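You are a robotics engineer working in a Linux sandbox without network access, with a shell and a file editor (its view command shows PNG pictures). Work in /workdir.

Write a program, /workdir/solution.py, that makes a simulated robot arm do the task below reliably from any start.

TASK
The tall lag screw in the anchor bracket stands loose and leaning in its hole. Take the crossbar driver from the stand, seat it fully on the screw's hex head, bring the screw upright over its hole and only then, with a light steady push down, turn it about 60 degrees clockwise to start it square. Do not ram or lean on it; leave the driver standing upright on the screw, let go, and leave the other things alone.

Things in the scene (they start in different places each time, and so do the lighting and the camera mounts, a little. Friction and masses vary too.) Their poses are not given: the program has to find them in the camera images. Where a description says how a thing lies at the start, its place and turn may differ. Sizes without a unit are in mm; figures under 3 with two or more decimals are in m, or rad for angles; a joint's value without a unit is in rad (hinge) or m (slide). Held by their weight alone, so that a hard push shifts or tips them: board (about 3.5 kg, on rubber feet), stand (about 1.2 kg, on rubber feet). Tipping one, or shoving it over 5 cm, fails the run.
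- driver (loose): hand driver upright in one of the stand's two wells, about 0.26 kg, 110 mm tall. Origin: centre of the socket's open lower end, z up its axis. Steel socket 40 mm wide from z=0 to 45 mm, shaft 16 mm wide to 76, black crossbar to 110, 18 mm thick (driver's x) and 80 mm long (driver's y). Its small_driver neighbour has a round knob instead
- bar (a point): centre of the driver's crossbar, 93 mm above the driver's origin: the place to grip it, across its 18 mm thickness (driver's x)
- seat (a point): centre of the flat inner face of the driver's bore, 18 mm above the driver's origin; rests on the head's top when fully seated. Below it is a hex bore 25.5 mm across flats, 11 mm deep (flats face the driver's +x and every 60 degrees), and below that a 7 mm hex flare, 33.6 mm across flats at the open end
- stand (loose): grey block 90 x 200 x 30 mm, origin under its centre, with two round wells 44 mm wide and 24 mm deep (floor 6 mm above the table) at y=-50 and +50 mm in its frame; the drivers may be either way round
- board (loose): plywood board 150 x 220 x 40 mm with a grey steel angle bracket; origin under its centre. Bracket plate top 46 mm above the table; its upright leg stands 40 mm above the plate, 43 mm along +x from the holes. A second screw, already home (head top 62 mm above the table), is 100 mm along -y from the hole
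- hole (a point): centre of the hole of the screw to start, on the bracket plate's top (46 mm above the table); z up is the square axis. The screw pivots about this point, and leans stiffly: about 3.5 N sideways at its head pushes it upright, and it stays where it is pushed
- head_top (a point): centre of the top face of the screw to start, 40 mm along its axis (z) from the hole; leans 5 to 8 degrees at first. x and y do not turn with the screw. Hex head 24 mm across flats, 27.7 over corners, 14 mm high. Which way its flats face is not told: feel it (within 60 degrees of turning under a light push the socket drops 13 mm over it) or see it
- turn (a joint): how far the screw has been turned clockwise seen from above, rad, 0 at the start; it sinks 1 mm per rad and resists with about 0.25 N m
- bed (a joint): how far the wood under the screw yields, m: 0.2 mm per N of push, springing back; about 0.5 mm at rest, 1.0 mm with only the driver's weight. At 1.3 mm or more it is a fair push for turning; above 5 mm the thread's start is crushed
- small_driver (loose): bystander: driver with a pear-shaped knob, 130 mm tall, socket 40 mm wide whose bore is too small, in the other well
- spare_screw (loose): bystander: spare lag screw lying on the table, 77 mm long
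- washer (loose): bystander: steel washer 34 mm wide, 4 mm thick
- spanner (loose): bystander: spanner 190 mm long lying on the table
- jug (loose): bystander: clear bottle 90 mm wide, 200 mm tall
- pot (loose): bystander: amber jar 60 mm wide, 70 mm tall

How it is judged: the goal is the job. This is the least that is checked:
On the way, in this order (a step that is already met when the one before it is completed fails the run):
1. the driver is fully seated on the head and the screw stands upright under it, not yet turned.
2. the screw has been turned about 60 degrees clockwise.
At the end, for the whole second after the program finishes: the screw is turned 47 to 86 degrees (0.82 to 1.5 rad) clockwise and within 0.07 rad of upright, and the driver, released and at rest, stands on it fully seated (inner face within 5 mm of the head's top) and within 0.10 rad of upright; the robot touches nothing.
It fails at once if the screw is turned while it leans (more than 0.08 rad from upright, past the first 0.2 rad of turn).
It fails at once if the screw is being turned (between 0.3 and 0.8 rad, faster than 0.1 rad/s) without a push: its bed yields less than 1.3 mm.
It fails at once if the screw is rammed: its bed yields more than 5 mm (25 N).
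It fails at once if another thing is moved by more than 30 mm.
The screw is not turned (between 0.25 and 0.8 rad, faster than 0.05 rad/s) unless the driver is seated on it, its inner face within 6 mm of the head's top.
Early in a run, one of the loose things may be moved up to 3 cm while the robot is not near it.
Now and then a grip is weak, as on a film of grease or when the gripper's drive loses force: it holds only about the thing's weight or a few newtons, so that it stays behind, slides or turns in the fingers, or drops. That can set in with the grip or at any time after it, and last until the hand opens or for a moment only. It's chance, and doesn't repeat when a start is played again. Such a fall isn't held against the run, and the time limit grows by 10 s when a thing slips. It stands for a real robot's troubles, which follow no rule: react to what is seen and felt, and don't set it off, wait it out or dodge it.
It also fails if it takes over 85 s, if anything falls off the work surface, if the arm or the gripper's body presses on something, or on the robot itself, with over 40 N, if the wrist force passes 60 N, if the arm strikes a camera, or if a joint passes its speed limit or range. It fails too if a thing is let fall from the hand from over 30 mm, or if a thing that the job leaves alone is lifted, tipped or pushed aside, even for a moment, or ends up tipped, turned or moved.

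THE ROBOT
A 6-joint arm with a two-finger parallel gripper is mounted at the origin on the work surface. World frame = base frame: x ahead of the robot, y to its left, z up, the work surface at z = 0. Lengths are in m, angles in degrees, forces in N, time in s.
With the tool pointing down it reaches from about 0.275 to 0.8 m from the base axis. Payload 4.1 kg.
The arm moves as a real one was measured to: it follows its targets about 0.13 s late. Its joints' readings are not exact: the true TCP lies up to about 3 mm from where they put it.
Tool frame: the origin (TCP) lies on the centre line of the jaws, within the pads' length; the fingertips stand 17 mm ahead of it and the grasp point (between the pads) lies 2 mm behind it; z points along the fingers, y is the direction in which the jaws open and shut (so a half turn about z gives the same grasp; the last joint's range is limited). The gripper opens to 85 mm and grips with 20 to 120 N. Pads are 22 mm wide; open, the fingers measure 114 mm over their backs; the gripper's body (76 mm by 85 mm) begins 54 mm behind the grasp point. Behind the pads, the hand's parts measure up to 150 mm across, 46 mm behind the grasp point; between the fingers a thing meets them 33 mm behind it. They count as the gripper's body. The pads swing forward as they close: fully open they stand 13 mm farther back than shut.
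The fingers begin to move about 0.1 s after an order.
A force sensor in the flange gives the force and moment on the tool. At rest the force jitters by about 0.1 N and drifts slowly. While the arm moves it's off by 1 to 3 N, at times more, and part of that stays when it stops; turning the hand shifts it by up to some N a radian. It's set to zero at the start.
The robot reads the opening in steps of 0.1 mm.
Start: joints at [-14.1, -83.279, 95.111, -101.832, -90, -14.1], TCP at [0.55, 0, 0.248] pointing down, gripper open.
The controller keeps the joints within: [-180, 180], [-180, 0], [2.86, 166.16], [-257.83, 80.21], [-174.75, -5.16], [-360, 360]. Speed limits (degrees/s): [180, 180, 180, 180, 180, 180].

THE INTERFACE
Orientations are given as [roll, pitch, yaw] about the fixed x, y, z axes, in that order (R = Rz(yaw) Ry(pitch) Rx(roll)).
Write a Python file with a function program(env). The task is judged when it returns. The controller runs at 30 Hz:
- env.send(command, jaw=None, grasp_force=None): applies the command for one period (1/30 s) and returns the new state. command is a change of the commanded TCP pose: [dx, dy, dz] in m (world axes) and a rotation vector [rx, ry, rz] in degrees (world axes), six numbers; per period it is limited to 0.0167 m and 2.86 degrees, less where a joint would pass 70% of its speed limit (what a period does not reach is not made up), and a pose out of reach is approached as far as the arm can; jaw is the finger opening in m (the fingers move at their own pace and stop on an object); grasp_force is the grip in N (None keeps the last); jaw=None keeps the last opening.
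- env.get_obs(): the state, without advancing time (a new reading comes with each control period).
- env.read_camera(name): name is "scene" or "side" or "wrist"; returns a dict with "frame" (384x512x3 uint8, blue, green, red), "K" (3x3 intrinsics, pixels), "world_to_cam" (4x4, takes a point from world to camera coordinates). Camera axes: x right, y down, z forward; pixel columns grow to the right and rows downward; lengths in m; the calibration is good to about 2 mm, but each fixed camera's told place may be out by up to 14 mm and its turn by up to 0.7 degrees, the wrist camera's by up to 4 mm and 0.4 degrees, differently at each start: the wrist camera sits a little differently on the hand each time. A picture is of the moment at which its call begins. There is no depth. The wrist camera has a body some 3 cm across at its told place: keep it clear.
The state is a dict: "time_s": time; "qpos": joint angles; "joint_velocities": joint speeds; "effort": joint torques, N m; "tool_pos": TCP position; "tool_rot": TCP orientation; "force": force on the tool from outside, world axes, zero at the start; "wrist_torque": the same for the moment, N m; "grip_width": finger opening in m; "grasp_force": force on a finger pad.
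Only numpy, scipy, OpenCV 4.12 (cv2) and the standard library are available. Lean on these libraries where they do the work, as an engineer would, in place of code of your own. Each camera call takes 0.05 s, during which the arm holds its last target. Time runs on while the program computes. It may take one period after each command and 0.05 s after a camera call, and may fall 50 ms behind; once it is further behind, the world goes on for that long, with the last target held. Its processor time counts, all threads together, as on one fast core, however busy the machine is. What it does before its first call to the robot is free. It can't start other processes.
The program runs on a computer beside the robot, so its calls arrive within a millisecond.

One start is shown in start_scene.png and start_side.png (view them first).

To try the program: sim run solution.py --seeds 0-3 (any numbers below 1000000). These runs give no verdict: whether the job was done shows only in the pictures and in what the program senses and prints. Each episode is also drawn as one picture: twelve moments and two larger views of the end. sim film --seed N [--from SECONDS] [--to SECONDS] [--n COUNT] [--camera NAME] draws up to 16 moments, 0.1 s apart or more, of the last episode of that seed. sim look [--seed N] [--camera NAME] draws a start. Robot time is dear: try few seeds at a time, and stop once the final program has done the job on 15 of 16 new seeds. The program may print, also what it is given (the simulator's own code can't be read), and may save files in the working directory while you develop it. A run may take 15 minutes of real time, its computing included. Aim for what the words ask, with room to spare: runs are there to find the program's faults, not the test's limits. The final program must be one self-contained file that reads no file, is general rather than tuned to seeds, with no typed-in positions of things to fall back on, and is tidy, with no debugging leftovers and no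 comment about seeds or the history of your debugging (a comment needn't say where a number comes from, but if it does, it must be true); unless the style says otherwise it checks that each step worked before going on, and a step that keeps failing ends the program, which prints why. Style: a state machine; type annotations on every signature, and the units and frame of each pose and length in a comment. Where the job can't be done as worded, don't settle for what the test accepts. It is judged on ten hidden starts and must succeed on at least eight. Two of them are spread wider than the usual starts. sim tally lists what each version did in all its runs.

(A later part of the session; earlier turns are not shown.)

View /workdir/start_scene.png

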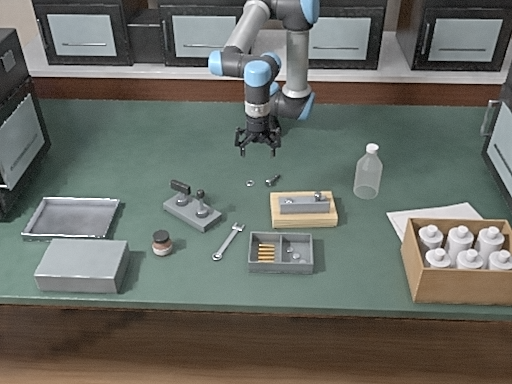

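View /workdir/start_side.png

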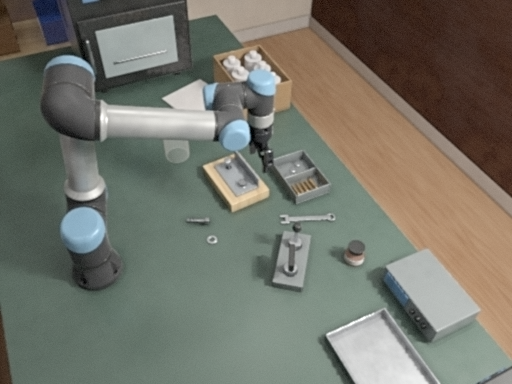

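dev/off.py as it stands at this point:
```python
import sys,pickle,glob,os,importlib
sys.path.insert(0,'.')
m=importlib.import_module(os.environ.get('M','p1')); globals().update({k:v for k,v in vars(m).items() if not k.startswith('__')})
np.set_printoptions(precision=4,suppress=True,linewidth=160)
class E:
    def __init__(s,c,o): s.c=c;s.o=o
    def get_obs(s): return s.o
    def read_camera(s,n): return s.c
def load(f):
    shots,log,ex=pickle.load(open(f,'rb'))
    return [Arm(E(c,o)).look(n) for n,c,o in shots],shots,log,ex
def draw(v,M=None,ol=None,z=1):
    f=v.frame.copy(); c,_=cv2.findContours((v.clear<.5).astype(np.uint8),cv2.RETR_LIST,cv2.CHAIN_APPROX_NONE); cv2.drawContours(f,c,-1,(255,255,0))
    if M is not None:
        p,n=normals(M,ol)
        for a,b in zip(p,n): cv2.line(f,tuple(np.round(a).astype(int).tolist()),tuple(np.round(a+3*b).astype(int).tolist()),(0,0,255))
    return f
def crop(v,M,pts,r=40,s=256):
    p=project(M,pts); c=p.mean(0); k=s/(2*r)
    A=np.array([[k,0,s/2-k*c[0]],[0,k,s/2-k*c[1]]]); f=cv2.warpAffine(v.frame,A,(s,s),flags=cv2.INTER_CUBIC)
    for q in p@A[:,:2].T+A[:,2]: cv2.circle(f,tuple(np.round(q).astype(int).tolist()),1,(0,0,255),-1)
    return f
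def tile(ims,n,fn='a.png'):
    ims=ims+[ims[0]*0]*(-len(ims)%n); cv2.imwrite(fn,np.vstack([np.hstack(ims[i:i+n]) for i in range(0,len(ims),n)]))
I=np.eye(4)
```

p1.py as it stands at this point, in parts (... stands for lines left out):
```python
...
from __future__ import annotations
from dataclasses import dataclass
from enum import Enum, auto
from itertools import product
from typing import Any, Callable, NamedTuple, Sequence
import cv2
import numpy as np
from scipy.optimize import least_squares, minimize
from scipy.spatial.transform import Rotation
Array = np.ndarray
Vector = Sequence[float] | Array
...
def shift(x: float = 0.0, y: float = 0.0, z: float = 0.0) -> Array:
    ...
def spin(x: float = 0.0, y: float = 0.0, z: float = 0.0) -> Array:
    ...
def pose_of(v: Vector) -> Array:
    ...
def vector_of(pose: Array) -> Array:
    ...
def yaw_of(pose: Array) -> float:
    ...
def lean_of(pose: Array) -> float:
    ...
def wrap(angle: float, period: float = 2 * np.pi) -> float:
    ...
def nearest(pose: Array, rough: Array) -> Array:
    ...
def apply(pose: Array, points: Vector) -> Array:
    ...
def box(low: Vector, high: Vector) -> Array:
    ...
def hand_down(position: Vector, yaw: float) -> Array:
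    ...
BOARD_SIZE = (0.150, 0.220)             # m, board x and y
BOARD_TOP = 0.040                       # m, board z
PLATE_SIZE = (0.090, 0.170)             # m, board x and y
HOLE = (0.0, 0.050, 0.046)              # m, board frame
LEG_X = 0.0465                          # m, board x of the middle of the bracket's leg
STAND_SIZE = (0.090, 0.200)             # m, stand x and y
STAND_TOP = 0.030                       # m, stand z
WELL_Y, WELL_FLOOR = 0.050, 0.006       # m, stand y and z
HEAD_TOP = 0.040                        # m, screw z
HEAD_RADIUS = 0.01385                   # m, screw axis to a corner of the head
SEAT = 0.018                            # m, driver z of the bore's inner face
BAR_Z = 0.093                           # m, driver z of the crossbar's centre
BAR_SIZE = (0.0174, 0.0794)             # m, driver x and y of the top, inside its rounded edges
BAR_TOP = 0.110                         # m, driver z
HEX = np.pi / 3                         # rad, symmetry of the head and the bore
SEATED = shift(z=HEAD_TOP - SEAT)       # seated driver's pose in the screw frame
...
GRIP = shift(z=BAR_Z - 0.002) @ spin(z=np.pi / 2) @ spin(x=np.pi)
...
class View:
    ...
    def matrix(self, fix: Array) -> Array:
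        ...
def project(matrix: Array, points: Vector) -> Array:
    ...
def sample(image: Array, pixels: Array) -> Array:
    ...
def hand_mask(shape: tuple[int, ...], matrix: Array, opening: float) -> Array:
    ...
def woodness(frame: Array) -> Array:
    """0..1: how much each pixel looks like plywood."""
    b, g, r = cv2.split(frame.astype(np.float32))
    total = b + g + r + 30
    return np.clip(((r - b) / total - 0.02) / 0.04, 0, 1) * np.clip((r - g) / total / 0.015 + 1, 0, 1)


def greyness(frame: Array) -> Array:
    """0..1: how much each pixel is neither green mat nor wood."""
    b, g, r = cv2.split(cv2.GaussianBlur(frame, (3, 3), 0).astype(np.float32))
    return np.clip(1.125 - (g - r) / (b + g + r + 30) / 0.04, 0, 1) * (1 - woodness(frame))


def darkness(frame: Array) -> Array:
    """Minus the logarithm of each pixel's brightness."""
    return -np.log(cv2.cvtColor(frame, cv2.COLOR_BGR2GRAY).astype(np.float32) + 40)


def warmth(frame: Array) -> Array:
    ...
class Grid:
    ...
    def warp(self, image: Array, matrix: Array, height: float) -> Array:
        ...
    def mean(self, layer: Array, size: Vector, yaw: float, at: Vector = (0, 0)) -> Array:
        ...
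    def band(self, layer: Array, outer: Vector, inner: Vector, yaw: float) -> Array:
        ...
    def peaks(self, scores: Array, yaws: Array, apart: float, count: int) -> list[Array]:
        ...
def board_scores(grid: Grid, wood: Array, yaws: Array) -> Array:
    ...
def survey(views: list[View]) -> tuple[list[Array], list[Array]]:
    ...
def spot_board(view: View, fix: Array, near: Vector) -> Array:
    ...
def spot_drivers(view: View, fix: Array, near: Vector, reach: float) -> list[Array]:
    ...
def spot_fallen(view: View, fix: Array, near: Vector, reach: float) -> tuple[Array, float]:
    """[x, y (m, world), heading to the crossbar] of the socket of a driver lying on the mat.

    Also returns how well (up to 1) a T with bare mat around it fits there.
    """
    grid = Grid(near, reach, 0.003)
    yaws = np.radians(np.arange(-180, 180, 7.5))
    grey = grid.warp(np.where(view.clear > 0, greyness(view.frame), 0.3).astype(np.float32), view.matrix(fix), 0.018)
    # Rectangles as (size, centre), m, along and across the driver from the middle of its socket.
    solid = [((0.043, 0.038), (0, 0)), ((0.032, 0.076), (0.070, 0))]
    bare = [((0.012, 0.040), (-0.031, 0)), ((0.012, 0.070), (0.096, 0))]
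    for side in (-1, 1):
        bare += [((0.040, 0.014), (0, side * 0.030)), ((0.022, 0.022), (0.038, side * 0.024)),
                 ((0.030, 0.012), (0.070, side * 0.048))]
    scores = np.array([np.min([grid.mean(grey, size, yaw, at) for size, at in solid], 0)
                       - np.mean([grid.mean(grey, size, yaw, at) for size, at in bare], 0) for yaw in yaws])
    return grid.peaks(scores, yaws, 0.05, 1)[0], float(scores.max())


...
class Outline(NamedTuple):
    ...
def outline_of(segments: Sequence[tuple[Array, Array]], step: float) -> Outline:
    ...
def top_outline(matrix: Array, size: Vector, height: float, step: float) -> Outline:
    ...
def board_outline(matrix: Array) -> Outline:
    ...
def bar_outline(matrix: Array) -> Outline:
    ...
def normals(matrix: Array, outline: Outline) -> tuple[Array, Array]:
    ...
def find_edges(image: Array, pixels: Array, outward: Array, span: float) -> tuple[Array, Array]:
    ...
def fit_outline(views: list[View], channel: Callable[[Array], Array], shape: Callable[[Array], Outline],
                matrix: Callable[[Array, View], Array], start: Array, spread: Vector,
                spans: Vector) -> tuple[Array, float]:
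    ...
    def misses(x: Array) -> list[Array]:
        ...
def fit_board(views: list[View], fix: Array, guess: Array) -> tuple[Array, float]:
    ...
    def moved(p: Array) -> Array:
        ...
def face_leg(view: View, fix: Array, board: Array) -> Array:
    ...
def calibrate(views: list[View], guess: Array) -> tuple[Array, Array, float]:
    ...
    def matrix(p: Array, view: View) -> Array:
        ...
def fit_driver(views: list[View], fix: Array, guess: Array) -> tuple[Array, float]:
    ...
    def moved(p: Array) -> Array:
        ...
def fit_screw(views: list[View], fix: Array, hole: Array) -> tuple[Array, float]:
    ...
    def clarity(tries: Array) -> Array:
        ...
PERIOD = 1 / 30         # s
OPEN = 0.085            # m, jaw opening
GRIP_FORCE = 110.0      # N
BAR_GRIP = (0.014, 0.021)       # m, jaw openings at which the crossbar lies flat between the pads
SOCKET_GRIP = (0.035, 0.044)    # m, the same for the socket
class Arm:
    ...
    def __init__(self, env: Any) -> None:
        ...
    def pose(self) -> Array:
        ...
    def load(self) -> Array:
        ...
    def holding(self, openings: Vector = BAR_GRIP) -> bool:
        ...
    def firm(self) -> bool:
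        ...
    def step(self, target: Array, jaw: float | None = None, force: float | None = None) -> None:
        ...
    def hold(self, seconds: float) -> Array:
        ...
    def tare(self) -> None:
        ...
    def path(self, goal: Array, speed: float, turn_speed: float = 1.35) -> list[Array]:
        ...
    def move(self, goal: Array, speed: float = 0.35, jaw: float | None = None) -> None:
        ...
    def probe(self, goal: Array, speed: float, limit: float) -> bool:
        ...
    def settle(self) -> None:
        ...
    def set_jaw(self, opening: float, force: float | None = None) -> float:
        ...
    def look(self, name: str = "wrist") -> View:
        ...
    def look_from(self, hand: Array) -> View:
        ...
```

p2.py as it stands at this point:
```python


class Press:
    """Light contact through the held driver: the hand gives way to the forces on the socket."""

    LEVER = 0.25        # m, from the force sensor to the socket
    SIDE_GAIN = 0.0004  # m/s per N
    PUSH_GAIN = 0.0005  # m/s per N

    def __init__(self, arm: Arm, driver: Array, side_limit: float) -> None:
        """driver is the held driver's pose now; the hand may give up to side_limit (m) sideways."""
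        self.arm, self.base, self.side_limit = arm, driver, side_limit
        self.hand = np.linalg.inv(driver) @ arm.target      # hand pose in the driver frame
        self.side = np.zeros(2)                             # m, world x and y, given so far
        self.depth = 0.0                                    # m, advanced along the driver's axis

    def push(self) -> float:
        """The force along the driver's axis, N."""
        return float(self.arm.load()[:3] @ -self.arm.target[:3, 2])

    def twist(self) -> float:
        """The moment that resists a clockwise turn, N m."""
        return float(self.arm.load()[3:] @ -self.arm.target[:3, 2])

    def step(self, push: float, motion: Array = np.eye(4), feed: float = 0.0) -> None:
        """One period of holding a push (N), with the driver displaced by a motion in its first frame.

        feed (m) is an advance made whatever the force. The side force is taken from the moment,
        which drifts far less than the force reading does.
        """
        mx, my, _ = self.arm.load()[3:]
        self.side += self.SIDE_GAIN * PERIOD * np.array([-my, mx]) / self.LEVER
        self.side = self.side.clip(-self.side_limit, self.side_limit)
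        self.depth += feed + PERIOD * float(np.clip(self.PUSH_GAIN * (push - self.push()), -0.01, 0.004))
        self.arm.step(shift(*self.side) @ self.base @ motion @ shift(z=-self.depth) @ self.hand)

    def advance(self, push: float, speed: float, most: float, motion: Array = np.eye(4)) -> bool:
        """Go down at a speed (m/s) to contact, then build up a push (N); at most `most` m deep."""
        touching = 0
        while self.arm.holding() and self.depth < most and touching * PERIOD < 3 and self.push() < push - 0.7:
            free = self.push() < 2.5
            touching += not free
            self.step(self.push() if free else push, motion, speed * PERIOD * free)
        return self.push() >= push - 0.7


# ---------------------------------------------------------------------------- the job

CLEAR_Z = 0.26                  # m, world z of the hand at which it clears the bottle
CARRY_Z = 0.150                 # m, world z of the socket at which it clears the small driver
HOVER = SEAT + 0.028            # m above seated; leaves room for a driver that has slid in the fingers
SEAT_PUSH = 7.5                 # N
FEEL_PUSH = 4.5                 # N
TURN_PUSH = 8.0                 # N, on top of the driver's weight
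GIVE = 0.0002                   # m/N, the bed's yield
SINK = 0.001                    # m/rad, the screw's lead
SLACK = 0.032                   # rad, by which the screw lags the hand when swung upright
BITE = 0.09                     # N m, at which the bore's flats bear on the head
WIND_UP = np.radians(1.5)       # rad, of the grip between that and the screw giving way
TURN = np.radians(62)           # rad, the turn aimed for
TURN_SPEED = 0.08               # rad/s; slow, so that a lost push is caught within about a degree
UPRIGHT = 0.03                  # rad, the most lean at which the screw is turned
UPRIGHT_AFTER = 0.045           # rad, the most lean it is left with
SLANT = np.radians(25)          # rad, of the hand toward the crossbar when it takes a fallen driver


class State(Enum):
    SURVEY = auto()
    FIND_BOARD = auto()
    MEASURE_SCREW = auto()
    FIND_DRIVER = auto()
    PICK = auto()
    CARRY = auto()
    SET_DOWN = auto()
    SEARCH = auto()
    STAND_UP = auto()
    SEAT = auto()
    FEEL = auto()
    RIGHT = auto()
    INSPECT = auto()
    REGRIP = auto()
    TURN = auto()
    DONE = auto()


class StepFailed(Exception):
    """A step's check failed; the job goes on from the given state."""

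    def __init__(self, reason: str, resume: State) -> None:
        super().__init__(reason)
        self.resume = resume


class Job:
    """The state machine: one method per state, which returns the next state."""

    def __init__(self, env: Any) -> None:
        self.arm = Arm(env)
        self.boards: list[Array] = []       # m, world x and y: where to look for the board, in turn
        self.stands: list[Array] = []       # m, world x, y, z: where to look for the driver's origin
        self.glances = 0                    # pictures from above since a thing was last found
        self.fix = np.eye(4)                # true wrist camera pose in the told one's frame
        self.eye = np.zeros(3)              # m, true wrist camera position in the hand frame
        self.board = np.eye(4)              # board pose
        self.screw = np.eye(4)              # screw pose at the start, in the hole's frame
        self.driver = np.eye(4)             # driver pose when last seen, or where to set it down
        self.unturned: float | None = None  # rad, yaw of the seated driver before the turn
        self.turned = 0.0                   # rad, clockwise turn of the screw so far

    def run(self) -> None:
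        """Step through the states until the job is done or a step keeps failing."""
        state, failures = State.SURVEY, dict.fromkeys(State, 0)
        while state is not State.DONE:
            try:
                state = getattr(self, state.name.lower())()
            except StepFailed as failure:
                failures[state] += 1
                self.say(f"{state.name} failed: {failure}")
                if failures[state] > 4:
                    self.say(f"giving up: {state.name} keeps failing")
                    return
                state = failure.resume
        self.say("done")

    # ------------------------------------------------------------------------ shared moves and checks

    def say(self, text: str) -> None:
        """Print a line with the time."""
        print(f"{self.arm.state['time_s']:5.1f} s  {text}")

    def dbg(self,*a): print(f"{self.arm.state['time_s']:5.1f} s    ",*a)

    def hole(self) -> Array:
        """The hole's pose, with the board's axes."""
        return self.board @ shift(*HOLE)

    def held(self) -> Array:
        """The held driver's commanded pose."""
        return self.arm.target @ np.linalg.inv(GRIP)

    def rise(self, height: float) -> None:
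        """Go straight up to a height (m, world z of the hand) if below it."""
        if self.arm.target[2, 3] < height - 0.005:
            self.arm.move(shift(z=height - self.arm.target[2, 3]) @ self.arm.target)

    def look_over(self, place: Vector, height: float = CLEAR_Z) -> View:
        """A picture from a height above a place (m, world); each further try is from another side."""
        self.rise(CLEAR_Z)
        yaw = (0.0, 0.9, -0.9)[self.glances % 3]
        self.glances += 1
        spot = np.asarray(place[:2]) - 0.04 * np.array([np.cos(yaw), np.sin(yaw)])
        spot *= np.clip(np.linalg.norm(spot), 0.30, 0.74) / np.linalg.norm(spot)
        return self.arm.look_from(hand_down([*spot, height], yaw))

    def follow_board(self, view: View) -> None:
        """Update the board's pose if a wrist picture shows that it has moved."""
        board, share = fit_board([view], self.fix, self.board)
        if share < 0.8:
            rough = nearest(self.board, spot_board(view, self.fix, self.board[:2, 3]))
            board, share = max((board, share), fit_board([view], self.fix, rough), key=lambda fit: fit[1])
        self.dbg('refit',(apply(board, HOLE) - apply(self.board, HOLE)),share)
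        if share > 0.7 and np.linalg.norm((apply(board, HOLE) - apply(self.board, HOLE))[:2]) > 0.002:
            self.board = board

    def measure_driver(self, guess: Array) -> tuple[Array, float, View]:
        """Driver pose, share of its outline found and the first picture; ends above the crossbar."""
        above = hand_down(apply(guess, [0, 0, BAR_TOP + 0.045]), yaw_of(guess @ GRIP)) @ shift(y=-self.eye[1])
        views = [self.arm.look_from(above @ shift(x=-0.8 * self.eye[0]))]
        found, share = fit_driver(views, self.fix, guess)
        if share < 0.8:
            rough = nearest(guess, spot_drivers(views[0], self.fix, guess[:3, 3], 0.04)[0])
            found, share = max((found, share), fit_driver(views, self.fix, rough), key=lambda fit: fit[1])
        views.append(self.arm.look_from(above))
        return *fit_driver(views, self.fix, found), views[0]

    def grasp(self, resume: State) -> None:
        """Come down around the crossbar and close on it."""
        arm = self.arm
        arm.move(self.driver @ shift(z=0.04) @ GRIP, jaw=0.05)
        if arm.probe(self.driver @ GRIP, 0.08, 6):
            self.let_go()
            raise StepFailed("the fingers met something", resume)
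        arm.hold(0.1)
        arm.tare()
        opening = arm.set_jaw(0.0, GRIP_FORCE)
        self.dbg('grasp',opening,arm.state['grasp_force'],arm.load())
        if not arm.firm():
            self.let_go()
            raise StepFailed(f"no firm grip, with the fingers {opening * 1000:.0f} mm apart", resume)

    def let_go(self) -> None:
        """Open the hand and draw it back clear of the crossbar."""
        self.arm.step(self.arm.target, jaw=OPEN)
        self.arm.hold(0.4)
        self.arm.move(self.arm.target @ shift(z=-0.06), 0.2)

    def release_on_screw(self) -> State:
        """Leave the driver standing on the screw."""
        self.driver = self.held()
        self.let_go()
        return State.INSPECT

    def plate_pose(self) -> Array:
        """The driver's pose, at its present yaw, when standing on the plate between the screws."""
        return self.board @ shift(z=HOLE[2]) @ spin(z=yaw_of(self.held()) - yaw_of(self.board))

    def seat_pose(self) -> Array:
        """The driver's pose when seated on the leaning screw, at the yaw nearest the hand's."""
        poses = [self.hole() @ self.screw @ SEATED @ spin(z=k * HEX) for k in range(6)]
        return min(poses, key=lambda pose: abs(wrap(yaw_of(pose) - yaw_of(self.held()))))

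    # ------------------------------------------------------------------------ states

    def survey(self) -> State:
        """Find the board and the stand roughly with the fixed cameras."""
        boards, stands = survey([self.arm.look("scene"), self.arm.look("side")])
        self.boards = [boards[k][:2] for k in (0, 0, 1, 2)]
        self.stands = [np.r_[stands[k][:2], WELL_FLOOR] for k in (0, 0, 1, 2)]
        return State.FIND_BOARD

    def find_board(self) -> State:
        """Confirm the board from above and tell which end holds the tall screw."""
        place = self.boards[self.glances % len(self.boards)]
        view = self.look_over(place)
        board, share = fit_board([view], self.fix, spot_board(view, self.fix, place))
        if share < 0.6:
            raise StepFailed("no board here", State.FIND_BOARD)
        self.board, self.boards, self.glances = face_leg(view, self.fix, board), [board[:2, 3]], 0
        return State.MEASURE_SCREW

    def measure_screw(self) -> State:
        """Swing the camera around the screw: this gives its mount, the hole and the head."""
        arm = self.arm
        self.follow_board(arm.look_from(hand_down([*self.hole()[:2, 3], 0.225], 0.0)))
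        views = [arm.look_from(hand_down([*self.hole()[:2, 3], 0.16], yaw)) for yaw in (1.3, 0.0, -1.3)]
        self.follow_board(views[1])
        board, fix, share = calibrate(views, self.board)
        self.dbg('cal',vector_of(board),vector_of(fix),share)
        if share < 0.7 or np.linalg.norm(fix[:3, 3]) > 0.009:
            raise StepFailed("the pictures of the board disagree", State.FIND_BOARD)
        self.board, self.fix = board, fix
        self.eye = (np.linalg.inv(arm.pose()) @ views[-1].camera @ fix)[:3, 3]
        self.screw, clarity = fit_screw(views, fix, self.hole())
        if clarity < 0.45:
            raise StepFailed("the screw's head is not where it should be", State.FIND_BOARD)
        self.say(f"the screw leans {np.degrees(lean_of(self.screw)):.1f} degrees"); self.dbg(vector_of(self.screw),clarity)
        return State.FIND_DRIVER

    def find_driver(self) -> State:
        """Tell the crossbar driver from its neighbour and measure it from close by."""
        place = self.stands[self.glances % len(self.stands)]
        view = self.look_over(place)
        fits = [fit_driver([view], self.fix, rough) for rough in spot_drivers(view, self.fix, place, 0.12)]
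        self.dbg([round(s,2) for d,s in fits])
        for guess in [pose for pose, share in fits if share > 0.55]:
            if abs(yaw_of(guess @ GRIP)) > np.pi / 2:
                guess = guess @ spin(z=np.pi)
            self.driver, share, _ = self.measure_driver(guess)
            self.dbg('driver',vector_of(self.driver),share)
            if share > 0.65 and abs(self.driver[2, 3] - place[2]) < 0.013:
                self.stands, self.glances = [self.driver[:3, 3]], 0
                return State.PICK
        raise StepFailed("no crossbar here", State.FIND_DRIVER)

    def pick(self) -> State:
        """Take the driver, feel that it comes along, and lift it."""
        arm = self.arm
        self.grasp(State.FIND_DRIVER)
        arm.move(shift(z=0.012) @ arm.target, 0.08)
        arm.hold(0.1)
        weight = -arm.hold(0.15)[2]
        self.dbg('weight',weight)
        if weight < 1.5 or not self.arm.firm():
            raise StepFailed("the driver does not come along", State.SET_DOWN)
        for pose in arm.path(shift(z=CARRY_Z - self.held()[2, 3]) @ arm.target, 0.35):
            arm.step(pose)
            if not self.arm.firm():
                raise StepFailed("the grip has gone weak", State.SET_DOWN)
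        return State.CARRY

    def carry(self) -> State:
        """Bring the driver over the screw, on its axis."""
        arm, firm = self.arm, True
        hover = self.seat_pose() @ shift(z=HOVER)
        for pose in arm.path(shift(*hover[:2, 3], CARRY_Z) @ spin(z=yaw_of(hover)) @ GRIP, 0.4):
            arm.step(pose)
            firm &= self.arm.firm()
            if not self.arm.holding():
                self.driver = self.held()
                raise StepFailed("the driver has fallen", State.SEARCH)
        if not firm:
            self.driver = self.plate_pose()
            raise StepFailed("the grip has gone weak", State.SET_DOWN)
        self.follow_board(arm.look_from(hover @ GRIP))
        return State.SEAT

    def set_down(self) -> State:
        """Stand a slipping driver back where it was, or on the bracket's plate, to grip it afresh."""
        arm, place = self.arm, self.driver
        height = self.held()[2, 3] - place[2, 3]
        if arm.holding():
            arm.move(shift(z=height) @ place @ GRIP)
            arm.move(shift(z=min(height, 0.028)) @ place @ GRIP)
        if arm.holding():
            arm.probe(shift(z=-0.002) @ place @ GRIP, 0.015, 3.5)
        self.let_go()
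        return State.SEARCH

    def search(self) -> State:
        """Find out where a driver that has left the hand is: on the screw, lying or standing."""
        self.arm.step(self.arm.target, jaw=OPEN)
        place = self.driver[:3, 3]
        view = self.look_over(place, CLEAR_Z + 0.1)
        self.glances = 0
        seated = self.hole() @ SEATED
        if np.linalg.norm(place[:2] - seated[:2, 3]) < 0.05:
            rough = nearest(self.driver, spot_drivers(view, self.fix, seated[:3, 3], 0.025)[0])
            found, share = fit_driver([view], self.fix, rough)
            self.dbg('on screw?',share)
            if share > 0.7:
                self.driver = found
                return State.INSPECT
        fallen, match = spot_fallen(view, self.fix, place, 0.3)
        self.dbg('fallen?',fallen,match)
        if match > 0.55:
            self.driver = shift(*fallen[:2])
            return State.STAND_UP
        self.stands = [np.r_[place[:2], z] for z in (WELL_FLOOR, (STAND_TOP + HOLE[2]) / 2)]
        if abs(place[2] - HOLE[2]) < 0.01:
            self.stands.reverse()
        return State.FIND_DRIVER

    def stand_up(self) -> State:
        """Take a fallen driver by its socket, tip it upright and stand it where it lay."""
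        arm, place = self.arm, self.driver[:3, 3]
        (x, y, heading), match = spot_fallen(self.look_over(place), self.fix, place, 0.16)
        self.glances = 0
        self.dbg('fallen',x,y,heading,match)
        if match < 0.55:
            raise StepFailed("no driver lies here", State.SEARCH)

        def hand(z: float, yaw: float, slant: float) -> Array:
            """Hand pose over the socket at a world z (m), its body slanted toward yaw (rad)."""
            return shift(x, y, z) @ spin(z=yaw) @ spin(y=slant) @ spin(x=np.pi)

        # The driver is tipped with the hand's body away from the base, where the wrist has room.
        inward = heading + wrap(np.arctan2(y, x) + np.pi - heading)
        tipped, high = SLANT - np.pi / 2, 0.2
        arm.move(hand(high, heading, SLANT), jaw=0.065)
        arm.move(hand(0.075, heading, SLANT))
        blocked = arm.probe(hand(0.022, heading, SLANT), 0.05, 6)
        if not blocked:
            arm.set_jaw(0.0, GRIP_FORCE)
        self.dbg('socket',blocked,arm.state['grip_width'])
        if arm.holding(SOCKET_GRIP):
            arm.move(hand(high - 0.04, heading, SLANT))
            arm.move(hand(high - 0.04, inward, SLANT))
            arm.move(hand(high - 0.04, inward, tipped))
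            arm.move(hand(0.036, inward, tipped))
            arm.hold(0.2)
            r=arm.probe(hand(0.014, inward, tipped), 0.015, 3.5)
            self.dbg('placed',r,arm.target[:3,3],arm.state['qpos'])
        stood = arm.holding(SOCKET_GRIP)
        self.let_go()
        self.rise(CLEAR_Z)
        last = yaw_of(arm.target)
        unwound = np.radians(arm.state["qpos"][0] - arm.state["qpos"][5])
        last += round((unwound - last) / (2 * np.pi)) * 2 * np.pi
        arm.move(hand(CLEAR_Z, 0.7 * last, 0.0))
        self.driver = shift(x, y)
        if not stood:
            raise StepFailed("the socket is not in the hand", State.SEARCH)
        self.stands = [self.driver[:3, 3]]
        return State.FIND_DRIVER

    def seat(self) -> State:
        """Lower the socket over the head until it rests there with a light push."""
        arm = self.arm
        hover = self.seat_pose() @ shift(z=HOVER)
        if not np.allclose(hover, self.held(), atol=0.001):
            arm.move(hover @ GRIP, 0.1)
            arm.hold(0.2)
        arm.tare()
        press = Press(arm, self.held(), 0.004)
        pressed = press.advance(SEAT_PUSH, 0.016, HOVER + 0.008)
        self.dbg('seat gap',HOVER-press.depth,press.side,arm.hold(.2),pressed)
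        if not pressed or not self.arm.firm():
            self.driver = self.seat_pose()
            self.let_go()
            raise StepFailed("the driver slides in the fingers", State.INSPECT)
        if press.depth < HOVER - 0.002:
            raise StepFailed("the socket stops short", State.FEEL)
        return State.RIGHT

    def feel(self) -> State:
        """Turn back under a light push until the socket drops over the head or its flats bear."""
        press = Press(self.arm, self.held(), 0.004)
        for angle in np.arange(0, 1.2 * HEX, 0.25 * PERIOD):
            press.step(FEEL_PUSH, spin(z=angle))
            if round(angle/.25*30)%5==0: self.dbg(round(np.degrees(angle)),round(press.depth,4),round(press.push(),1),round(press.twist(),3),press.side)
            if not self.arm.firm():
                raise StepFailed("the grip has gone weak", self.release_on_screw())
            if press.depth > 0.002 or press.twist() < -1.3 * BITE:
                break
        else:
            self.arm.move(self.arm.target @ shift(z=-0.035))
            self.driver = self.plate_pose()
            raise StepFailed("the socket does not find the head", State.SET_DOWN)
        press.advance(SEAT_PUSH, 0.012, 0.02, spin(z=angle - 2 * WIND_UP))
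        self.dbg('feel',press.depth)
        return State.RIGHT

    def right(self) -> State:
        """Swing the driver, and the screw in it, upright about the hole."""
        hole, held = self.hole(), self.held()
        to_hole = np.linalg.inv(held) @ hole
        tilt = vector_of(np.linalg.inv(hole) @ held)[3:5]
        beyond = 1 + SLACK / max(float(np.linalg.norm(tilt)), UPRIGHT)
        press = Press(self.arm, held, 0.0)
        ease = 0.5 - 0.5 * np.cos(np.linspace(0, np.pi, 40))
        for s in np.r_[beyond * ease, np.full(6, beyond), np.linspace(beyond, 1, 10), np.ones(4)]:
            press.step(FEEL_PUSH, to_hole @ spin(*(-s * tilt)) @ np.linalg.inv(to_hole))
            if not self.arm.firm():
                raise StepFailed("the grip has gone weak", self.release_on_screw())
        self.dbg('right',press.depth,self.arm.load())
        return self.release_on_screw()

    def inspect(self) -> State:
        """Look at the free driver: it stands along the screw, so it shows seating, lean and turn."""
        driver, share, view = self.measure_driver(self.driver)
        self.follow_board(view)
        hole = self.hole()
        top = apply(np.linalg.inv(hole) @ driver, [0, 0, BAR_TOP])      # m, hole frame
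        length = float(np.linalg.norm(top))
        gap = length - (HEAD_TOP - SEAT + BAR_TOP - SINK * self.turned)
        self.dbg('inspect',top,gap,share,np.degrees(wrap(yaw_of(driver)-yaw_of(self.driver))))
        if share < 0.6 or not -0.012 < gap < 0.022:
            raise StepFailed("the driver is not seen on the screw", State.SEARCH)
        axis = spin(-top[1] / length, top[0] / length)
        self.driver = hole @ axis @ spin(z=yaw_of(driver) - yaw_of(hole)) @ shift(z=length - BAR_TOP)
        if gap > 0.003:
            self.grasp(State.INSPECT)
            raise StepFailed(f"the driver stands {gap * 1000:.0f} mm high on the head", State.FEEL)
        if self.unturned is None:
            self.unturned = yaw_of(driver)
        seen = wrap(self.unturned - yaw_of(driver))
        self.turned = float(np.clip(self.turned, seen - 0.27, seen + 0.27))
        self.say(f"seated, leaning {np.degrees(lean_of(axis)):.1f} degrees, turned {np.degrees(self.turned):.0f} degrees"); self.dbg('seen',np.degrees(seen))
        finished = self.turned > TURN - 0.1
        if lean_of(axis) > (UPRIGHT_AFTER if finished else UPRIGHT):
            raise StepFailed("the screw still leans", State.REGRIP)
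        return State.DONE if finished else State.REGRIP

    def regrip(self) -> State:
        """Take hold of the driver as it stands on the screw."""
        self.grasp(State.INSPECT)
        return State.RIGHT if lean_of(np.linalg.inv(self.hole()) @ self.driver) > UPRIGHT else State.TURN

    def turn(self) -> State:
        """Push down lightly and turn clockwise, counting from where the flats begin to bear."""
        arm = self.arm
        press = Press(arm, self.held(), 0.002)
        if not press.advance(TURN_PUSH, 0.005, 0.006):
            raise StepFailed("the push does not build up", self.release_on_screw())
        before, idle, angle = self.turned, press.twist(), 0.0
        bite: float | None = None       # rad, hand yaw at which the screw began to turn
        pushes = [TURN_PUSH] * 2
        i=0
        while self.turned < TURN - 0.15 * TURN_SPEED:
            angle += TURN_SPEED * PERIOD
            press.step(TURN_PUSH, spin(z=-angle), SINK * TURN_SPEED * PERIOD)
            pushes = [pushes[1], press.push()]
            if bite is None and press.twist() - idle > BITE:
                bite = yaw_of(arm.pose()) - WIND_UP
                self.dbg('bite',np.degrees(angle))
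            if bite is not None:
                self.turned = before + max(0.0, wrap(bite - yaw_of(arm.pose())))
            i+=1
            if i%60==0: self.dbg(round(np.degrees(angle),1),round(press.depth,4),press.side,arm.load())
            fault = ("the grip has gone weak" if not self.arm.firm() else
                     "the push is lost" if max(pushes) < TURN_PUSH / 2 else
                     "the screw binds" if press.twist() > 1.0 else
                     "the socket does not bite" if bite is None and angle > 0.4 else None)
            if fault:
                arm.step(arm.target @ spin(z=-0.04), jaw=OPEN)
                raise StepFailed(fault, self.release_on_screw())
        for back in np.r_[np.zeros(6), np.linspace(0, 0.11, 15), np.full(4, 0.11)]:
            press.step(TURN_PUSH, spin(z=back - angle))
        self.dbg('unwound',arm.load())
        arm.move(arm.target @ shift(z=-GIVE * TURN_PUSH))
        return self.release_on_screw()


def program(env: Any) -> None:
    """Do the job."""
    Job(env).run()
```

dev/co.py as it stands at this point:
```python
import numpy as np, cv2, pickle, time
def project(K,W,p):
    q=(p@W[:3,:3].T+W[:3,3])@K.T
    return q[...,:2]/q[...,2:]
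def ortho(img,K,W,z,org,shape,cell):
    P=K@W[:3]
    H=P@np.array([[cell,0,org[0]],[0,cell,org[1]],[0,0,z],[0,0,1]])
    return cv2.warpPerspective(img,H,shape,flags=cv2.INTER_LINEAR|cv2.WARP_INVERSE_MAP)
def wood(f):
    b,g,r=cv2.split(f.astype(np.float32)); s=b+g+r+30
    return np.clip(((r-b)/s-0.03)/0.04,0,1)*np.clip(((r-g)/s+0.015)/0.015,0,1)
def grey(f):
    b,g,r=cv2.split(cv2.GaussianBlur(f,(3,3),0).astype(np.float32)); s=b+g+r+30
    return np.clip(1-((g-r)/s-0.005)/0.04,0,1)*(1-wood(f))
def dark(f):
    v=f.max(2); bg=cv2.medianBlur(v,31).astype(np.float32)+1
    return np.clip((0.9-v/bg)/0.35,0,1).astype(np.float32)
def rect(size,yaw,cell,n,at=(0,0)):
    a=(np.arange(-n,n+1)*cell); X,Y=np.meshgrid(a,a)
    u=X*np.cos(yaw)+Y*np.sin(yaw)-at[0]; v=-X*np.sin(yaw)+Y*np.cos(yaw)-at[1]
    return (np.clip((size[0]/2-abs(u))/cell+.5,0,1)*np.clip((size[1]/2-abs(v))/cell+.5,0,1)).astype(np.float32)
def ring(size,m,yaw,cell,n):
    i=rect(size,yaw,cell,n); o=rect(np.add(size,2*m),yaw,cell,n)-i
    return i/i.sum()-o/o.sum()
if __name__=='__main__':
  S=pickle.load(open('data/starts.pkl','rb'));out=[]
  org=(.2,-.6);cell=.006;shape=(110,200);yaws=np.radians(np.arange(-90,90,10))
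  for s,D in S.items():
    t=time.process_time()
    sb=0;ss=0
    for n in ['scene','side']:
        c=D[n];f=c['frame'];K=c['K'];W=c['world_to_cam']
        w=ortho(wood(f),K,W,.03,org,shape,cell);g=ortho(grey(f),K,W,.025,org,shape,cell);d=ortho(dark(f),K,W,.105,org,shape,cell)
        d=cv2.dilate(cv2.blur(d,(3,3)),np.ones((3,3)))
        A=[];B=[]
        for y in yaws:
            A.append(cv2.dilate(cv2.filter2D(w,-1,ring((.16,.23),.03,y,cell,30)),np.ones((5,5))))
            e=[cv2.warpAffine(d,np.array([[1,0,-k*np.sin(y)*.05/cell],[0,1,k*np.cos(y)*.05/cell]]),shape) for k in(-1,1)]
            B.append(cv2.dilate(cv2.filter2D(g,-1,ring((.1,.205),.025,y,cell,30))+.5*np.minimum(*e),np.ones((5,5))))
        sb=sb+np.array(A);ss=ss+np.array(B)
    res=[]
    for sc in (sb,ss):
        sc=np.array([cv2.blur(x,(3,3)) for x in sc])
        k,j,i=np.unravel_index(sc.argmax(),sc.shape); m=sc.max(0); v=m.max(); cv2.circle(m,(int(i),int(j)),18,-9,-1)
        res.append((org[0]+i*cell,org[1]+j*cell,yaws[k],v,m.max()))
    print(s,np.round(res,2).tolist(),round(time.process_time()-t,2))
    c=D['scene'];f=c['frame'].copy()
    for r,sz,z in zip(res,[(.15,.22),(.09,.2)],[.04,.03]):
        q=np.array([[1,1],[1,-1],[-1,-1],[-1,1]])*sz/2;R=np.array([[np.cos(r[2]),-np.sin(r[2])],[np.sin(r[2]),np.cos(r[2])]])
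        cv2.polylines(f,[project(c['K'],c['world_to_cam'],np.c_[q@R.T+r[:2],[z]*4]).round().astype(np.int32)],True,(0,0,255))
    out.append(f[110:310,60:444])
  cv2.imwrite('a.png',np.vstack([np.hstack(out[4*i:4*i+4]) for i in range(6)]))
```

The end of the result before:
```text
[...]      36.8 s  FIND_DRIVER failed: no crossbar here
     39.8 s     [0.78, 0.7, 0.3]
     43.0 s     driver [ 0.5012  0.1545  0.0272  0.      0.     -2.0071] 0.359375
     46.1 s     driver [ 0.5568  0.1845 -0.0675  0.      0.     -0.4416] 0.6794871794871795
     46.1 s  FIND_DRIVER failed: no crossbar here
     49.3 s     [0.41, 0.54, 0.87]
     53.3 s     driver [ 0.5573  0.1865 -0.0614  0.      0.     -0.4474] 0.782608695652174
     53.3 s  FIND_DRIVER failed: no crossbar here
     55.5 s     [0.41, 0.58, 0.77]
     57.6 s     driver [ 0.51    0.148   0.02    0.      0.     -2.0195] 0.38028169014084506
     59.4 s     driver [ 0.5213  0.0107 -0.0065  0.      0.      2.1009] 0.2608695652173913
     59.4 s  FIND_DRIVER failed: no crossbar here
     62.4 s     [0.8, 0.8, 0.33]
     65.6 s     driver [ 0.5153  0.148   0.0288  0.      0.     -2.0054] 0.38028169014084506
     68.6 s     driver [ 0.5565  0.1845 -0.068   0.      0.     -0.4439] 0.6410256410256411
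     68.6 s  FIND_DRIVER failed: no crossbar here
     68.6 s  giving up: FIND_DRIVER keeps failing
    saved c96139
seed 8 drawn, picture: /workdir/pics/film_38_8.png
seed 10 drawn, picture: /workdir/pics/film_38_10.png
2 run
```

```bash
cd /workdir; cat > dev/o6.py <<'E'
from off import *
ims=[]
for f in ('6c2786','c96139'):
    V,shots,log,ex=load(f'data/d_{f}.pkl');fix=ex['fix']
    k=[i for i,s in enumerate(shots) if s[2]['time_s']>24][0]
    for v in V[k:k+2]:
        p,mt=spot_fallen(v,fix,[.53,0],.3);print(p,mt)
        g=Grid(p,.128,.0005); ims.append(g.warp(v.frame,v.matrix(fix),.018))
    ims.append(cv2.cvtColor((255*g.warp(greyness(v.frame),v.matrix(fix),.018)).astype(np.uint8),cv2.COLOR_GRAY2BGR))
tile(ims,3)
E
python3 dev/o6.py
```

View /workdir/a.png

```text
[ 0.521  -0.045  -2.4871] 0.4412376880645752
[0.515  0.15   0.2618] 0.41767585277557373
[ 0.545   0.033  -2.4871] 0.44030463695526123
[ 0.401   0.243  -0.1309] 0.473817378282547
```

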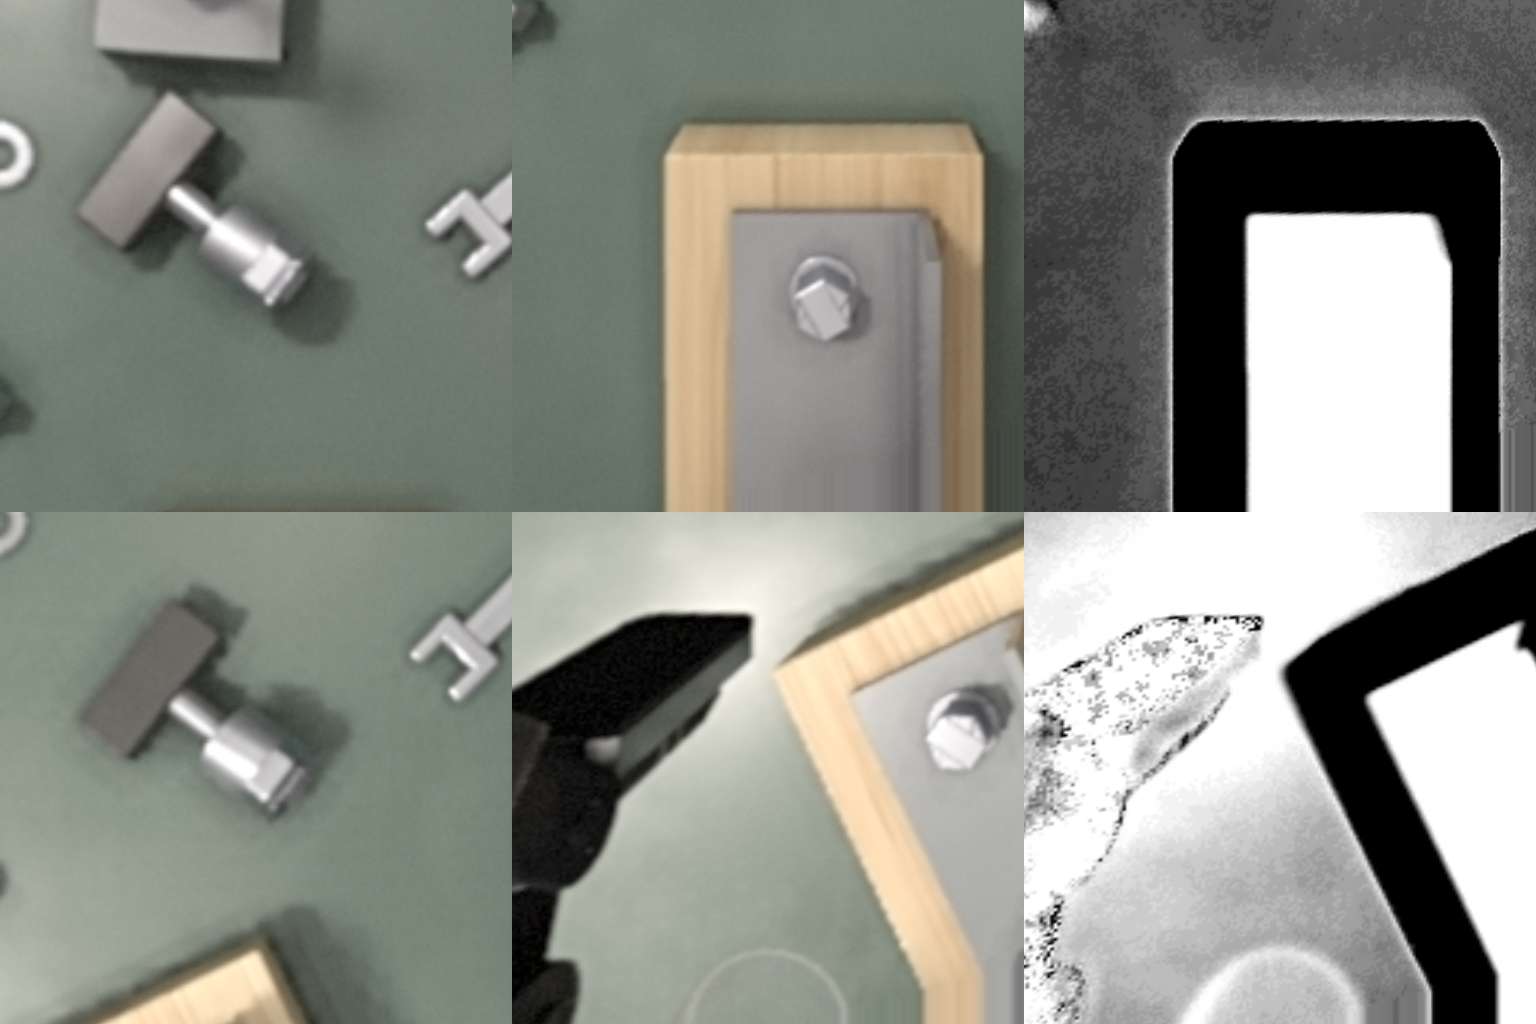

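```bash
cd /workdir; python3 - <<'E'
s=open('p1.py').read()
def rep(a,b,n=1):
    global s
    assert s.count(a)>=1,a
    s=s.replace(a,b)
def block(a,b,new):
    global s
    i=s.index(a); j=s.index(b,i); s=s[:i]+new+s[j:]
block('def greyness','def darkness','''def greyness(frame: Array) -> Array:
    """0..1: how much each pixel is neither green mat nor wood; glare leaves the green excess as it is."""
    b, g, r = cv2.split(cv2.GaussianBlur(frame, (3, 3), 0).astype(np.float32))
    return np.clip((16 - (2 * g - r - b)) / 12, 0, 1) * (1 - woodness(frame))


''')
rep('''    grey = grid.warp(np.where(view.clear > 0, greyness(view.frame), 0.3).astype(np.float32), view.matrix(fix), 0.018)
''','''    grey, wood = (grid.warp(image * view.clear, view.matrix(fix), 0.018)
                  for image in (greyness(view.frame), woodness(view.frame)))
''')
rep("np.mean([grid.mean(grey, size, yaw, at) for size, at in bare], 0) for yaw in yaws])","np.mean([grid.mean(grey + wood, size, yaw, at) for size, at in bare], 0) for yaw in yaws])")
rep("((0.043, 0.038), (0, 0))","((0.043, 0.034), (0, 0))")
open('p1.py','w').write(s)
s=open('p2.py').read()
block('    def feel','    def right','''    def feel(self) -> State:
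        """Turn back under a light push until the socket drops over the head or its flats bear."""
        press = Press(self.arm, self.held(), 0.004)
        angle = 0.0
        while press.depth < 0.004 and press.twist() > -1.3 * BITE:
            resting = press.push() > FEEL_PUSH / 2
            angle += 0.2 * PERIOD * resting
            press.step(FEEL_PUSH, spin(z=angle), 0.004 * PERIOD * (not resting))
            if not self.arm.firm():
                raise StepFailed("the grip has gone weak", self.release_on_screw())
            if angle > 1.2 * HEX:
                self.arm.move(self.arm.target @ shift(z=-0.035))
                self.driver = self.plate_pose()
                raise StepFailed("the socket does not find the head", State.SET_DOWN)
        press.advance(SEAT_PUSH, 0.012, 0.02, spin(z=angle))
        self.dbg('feel',np.degrees(angle),press.depth,press.twist())
        return State.RIGHT

''')
rep("if share > 0.65 and","if share > 0.75 and")
rep('''        def hand(z: float''','''        x, y = x + 0.004 * np.cos(heading), y + 0.004 * np.sin(heading)     # on its round part

        def hand(z: float''')
rep("hand(0.036, inward, tipped)","hand(0.040, inward, tipped)");rep("hand(0.014, inward, tipped)","hand(0.018, inward, tipped)")
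open('p2.py','w').write(s)
E
cat > dev/o7.py <<'E'
from off import *
op=Grid.peaks; SC=[]
def pk(s,sc,y,ap,c):
    r=op(s,sc,y,ap,c); SC.append([round(float(sc[:,round((p[1]-s.centre[1]+s.reach)/s.cell),round((p[0]-s.centre[0]+s.reach)/s.cell)].max()),2) for p in r]); return r
Grid.peaks=pk
for k,D in pickle.load(open('data/starts.pkl','rb')).items():
    V=[View(D[n]['frame'],D[n]['K'],np.linalg.inv(D[n]['world_to_cam']),None) for n in('scene','side')]
    B,S=survey(V); print(k,B[0].round(2),S[0].round(2),SC[-2:])
for f in sorted(glob.glob('data/[rfd]_*')):
    V,shots,log,ex=load(f);fix=ex['fix'];B,S=survey(V[:2])
    k=[i for i,s in enumerate(shots) if s[2]['tool_pos'][1]<-.05 and s[2]['tool_pos'][2]>.25][0]
    d=spot_drivers(V[k],fix,[*S[0][:2],.006],.12); s1=SC[-1]
    print(f,d[0][:2,3],s1,'false fallen',[round(spot_fallen(V[i],fix,shots[i][2]['tool_pos'],.3)[1],2) for i in (2,k)],[spot_fallen(v,fix,s[2]['tool_pos'],.3) for v,s in zip(V,shots) if s[2]['tool_pos'][2]>.35])
E
python3 dev/o7.py
```

```text
0 [0.39 0.24 0.79] [ 0.61 -0.31 -0.26] [[0.61, 0.25, 0.24], [2.16, 1.4, 1.1]]
1 [ 0.52  0.19 -0.26] [ 0.53 -0.14  0.  ] [[0.73, 0.22, 0.21], [1.98, 1.68, 1.35]]
2 [0.48 0.04 0.26] [ 0.47 -0.23 -0.52] [[0.62, 0.31, 0.25], [2.04, 1.4, 1.09]]
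3 [ 0.55  0.16 -0.52] [ 0.59 -0.35  0.26] [[0.89, 0.24, 0.22], [2.1, 1.66, 1.28]]
4 [0.46 0.13 0.52] [ 0.55 -0.24 -0.26] [[0.56, 0.3, 0.21], [1.84, 1.18, 1.16]]
5 [ 0.47  0.27 -0.26] [ 0.54 -0.22 -0.26] [[0.86, 0.28, 0.23], [2.07, 1.62, 1.18]]
6 [ 0.53  0.12 -0.26] [ 0.63 -0.35 -0.26] [[0.73, 0.26, 0.22], [2.0, 1.37, 1.11]]
7 [0.42 0.13 0.26] [ 0.41 -0.18 -0.26] [[0.7, 0.31, 0.21], [1.87, 1.16, 1.08]]
8 [0.54 0.18 0.  ] [ 0.51 -0.26  0.26] [[0.5, 0.24, 0.21], [1.78, 1.39, 1.2]]
9 [ 0.5   0.26 -0.26] [ 0.5  -0.31  0.26] [[0.59, 0.25, 0.16], [2.2, 1.57, 1.52]]
10 [ 0.52  0.29 -0.52] [ 0.54 -0.22 -0.26] [[0.67, 0.26, 0.19], [1.87, 1.44, 1.21]]
11 [0.44 0.21 0.26] [ 0.53 -0.27 -0.79] [[0.58, 0.29, 0.24], [1.52, 1.35, 0.98]]
12 [0.55 0.23 0.  ] [0.54 0.24 0.  ] [[0.5, 0.25, 0.24], [1.42, 1.14, 1.13]]
13 [ 0.59  0.23 -1.05] [ 0.57 -0.14  0.  ] [[0.48, 0.23, 0.17], [1.97, 1.58, 1.15]]
14 [0.47 0.2  0.26] [ 0.49 -0.2   0.52] [[0.58, 0.28, 0.2], [2.06, 1.22, 0.97]]
15 [0.48 0.13 0.  ] [ 0.54 -0.29  0.26] [[0.76, 0.25, 0.22], [2.14, 1.14, 0.92]]
16 [0.51 0.19 0.26] [ 0.55 -0.16  0.26] [[0.62, 0.27, 0.2], [1.5, 1.35, 1.01]]
17 [ 0.5   0.12 -0.26] [ 0.47 -0.3   0.  ] [[0.72, 0.26, 0.2], [1.88, 1.39, 0.94]]
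18 [ 0.49  0.1  -0.26] [ 0.57 -0.26 -0.52] [[0.82, 0.27, 0.23], [2.08, 1.42, 1.21]]
19 [ 0.47  0.24 -0.26] [ 0.39 -0.2  -0.79] [[0.63, 0.25, 0.23], [2.0, 1.42, 0.84]]
20 [ 0.48 -0.02 -0.26] [ 0.62 -0.29  0.  ] [[0.73, 0.24, 0.22], [2.16, 1.41, 1.33]]
21 [0.54 0.14 0.  ] [ 0.52 -0.14 -0.26] [[0.8, 0.24, 0.23], [1.92, 1.51, 1.31]]
22 [0.45 0.17 0.26] [ 0.61 -0.22  0.26] [[0.68, 0.31, 0.22], [1.95, 1.44, 1.19]]
23 [0.45 0.12 0.  ] [ 0.58 -0.14 -0.26] [[0.76, 0.25, 0.25], [1.92, 1.45, 1.08]]
data/d_6c2786.pkl [ 0.498 -0.292] [2.62, 1.63, 1.54] false fallen [0.53, 0.41] [(array([ 0.525 , -0.042 , -2.4871]), 0.8141350150108337)]
data/d_c96139.pkl [ 0.5585 -0.186 ] [2.46, 1.6, 1.44] false fallen [0.33, 0.42] [(array([ 0.55  ,  0.03  , -2.4871]), 0.8451627492904663)]
data/f_40fc96.pkl [0.491 0.132] [0.67, 0.65, 0.65] false fallen [0.27, 0.38] []
data/f_dd9815.pkl [ 0.514 -0.369] [2.21, 1.71, 1.6] false fallen [0.26, 0.36] []
data/r_31099d.pkl [ 0.488 -0.196] [2.36, 1.51, 1.5] false fallen [0.38, 0.44] []
data/r_536b73.pkl [ 0.53  -0.249] [2.43, 1.58, 1.56] false fallen [0.29, 0.49] []
data/r_559f13.pkl [ 0.4425 -0.1385] [2.24, 1.48, 1.32] false fallen [0.39, 0.38] []
data/r_be1dee.pkl [ 0.5055 -0.3035] [2.19, 1.67, 1.66] false fallen [0.5, 0.43] []
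data/r_c82823.pkl [ 0.6015 -0.3925] [2.51, 1.53, 1.32] false fallen [0.41, 0.43] []
data/r_dfd365.pkl [ 0.5155 -0.0825] [2.24, 1.5, 1.47] false fallen [0.49, 0.41] []
```

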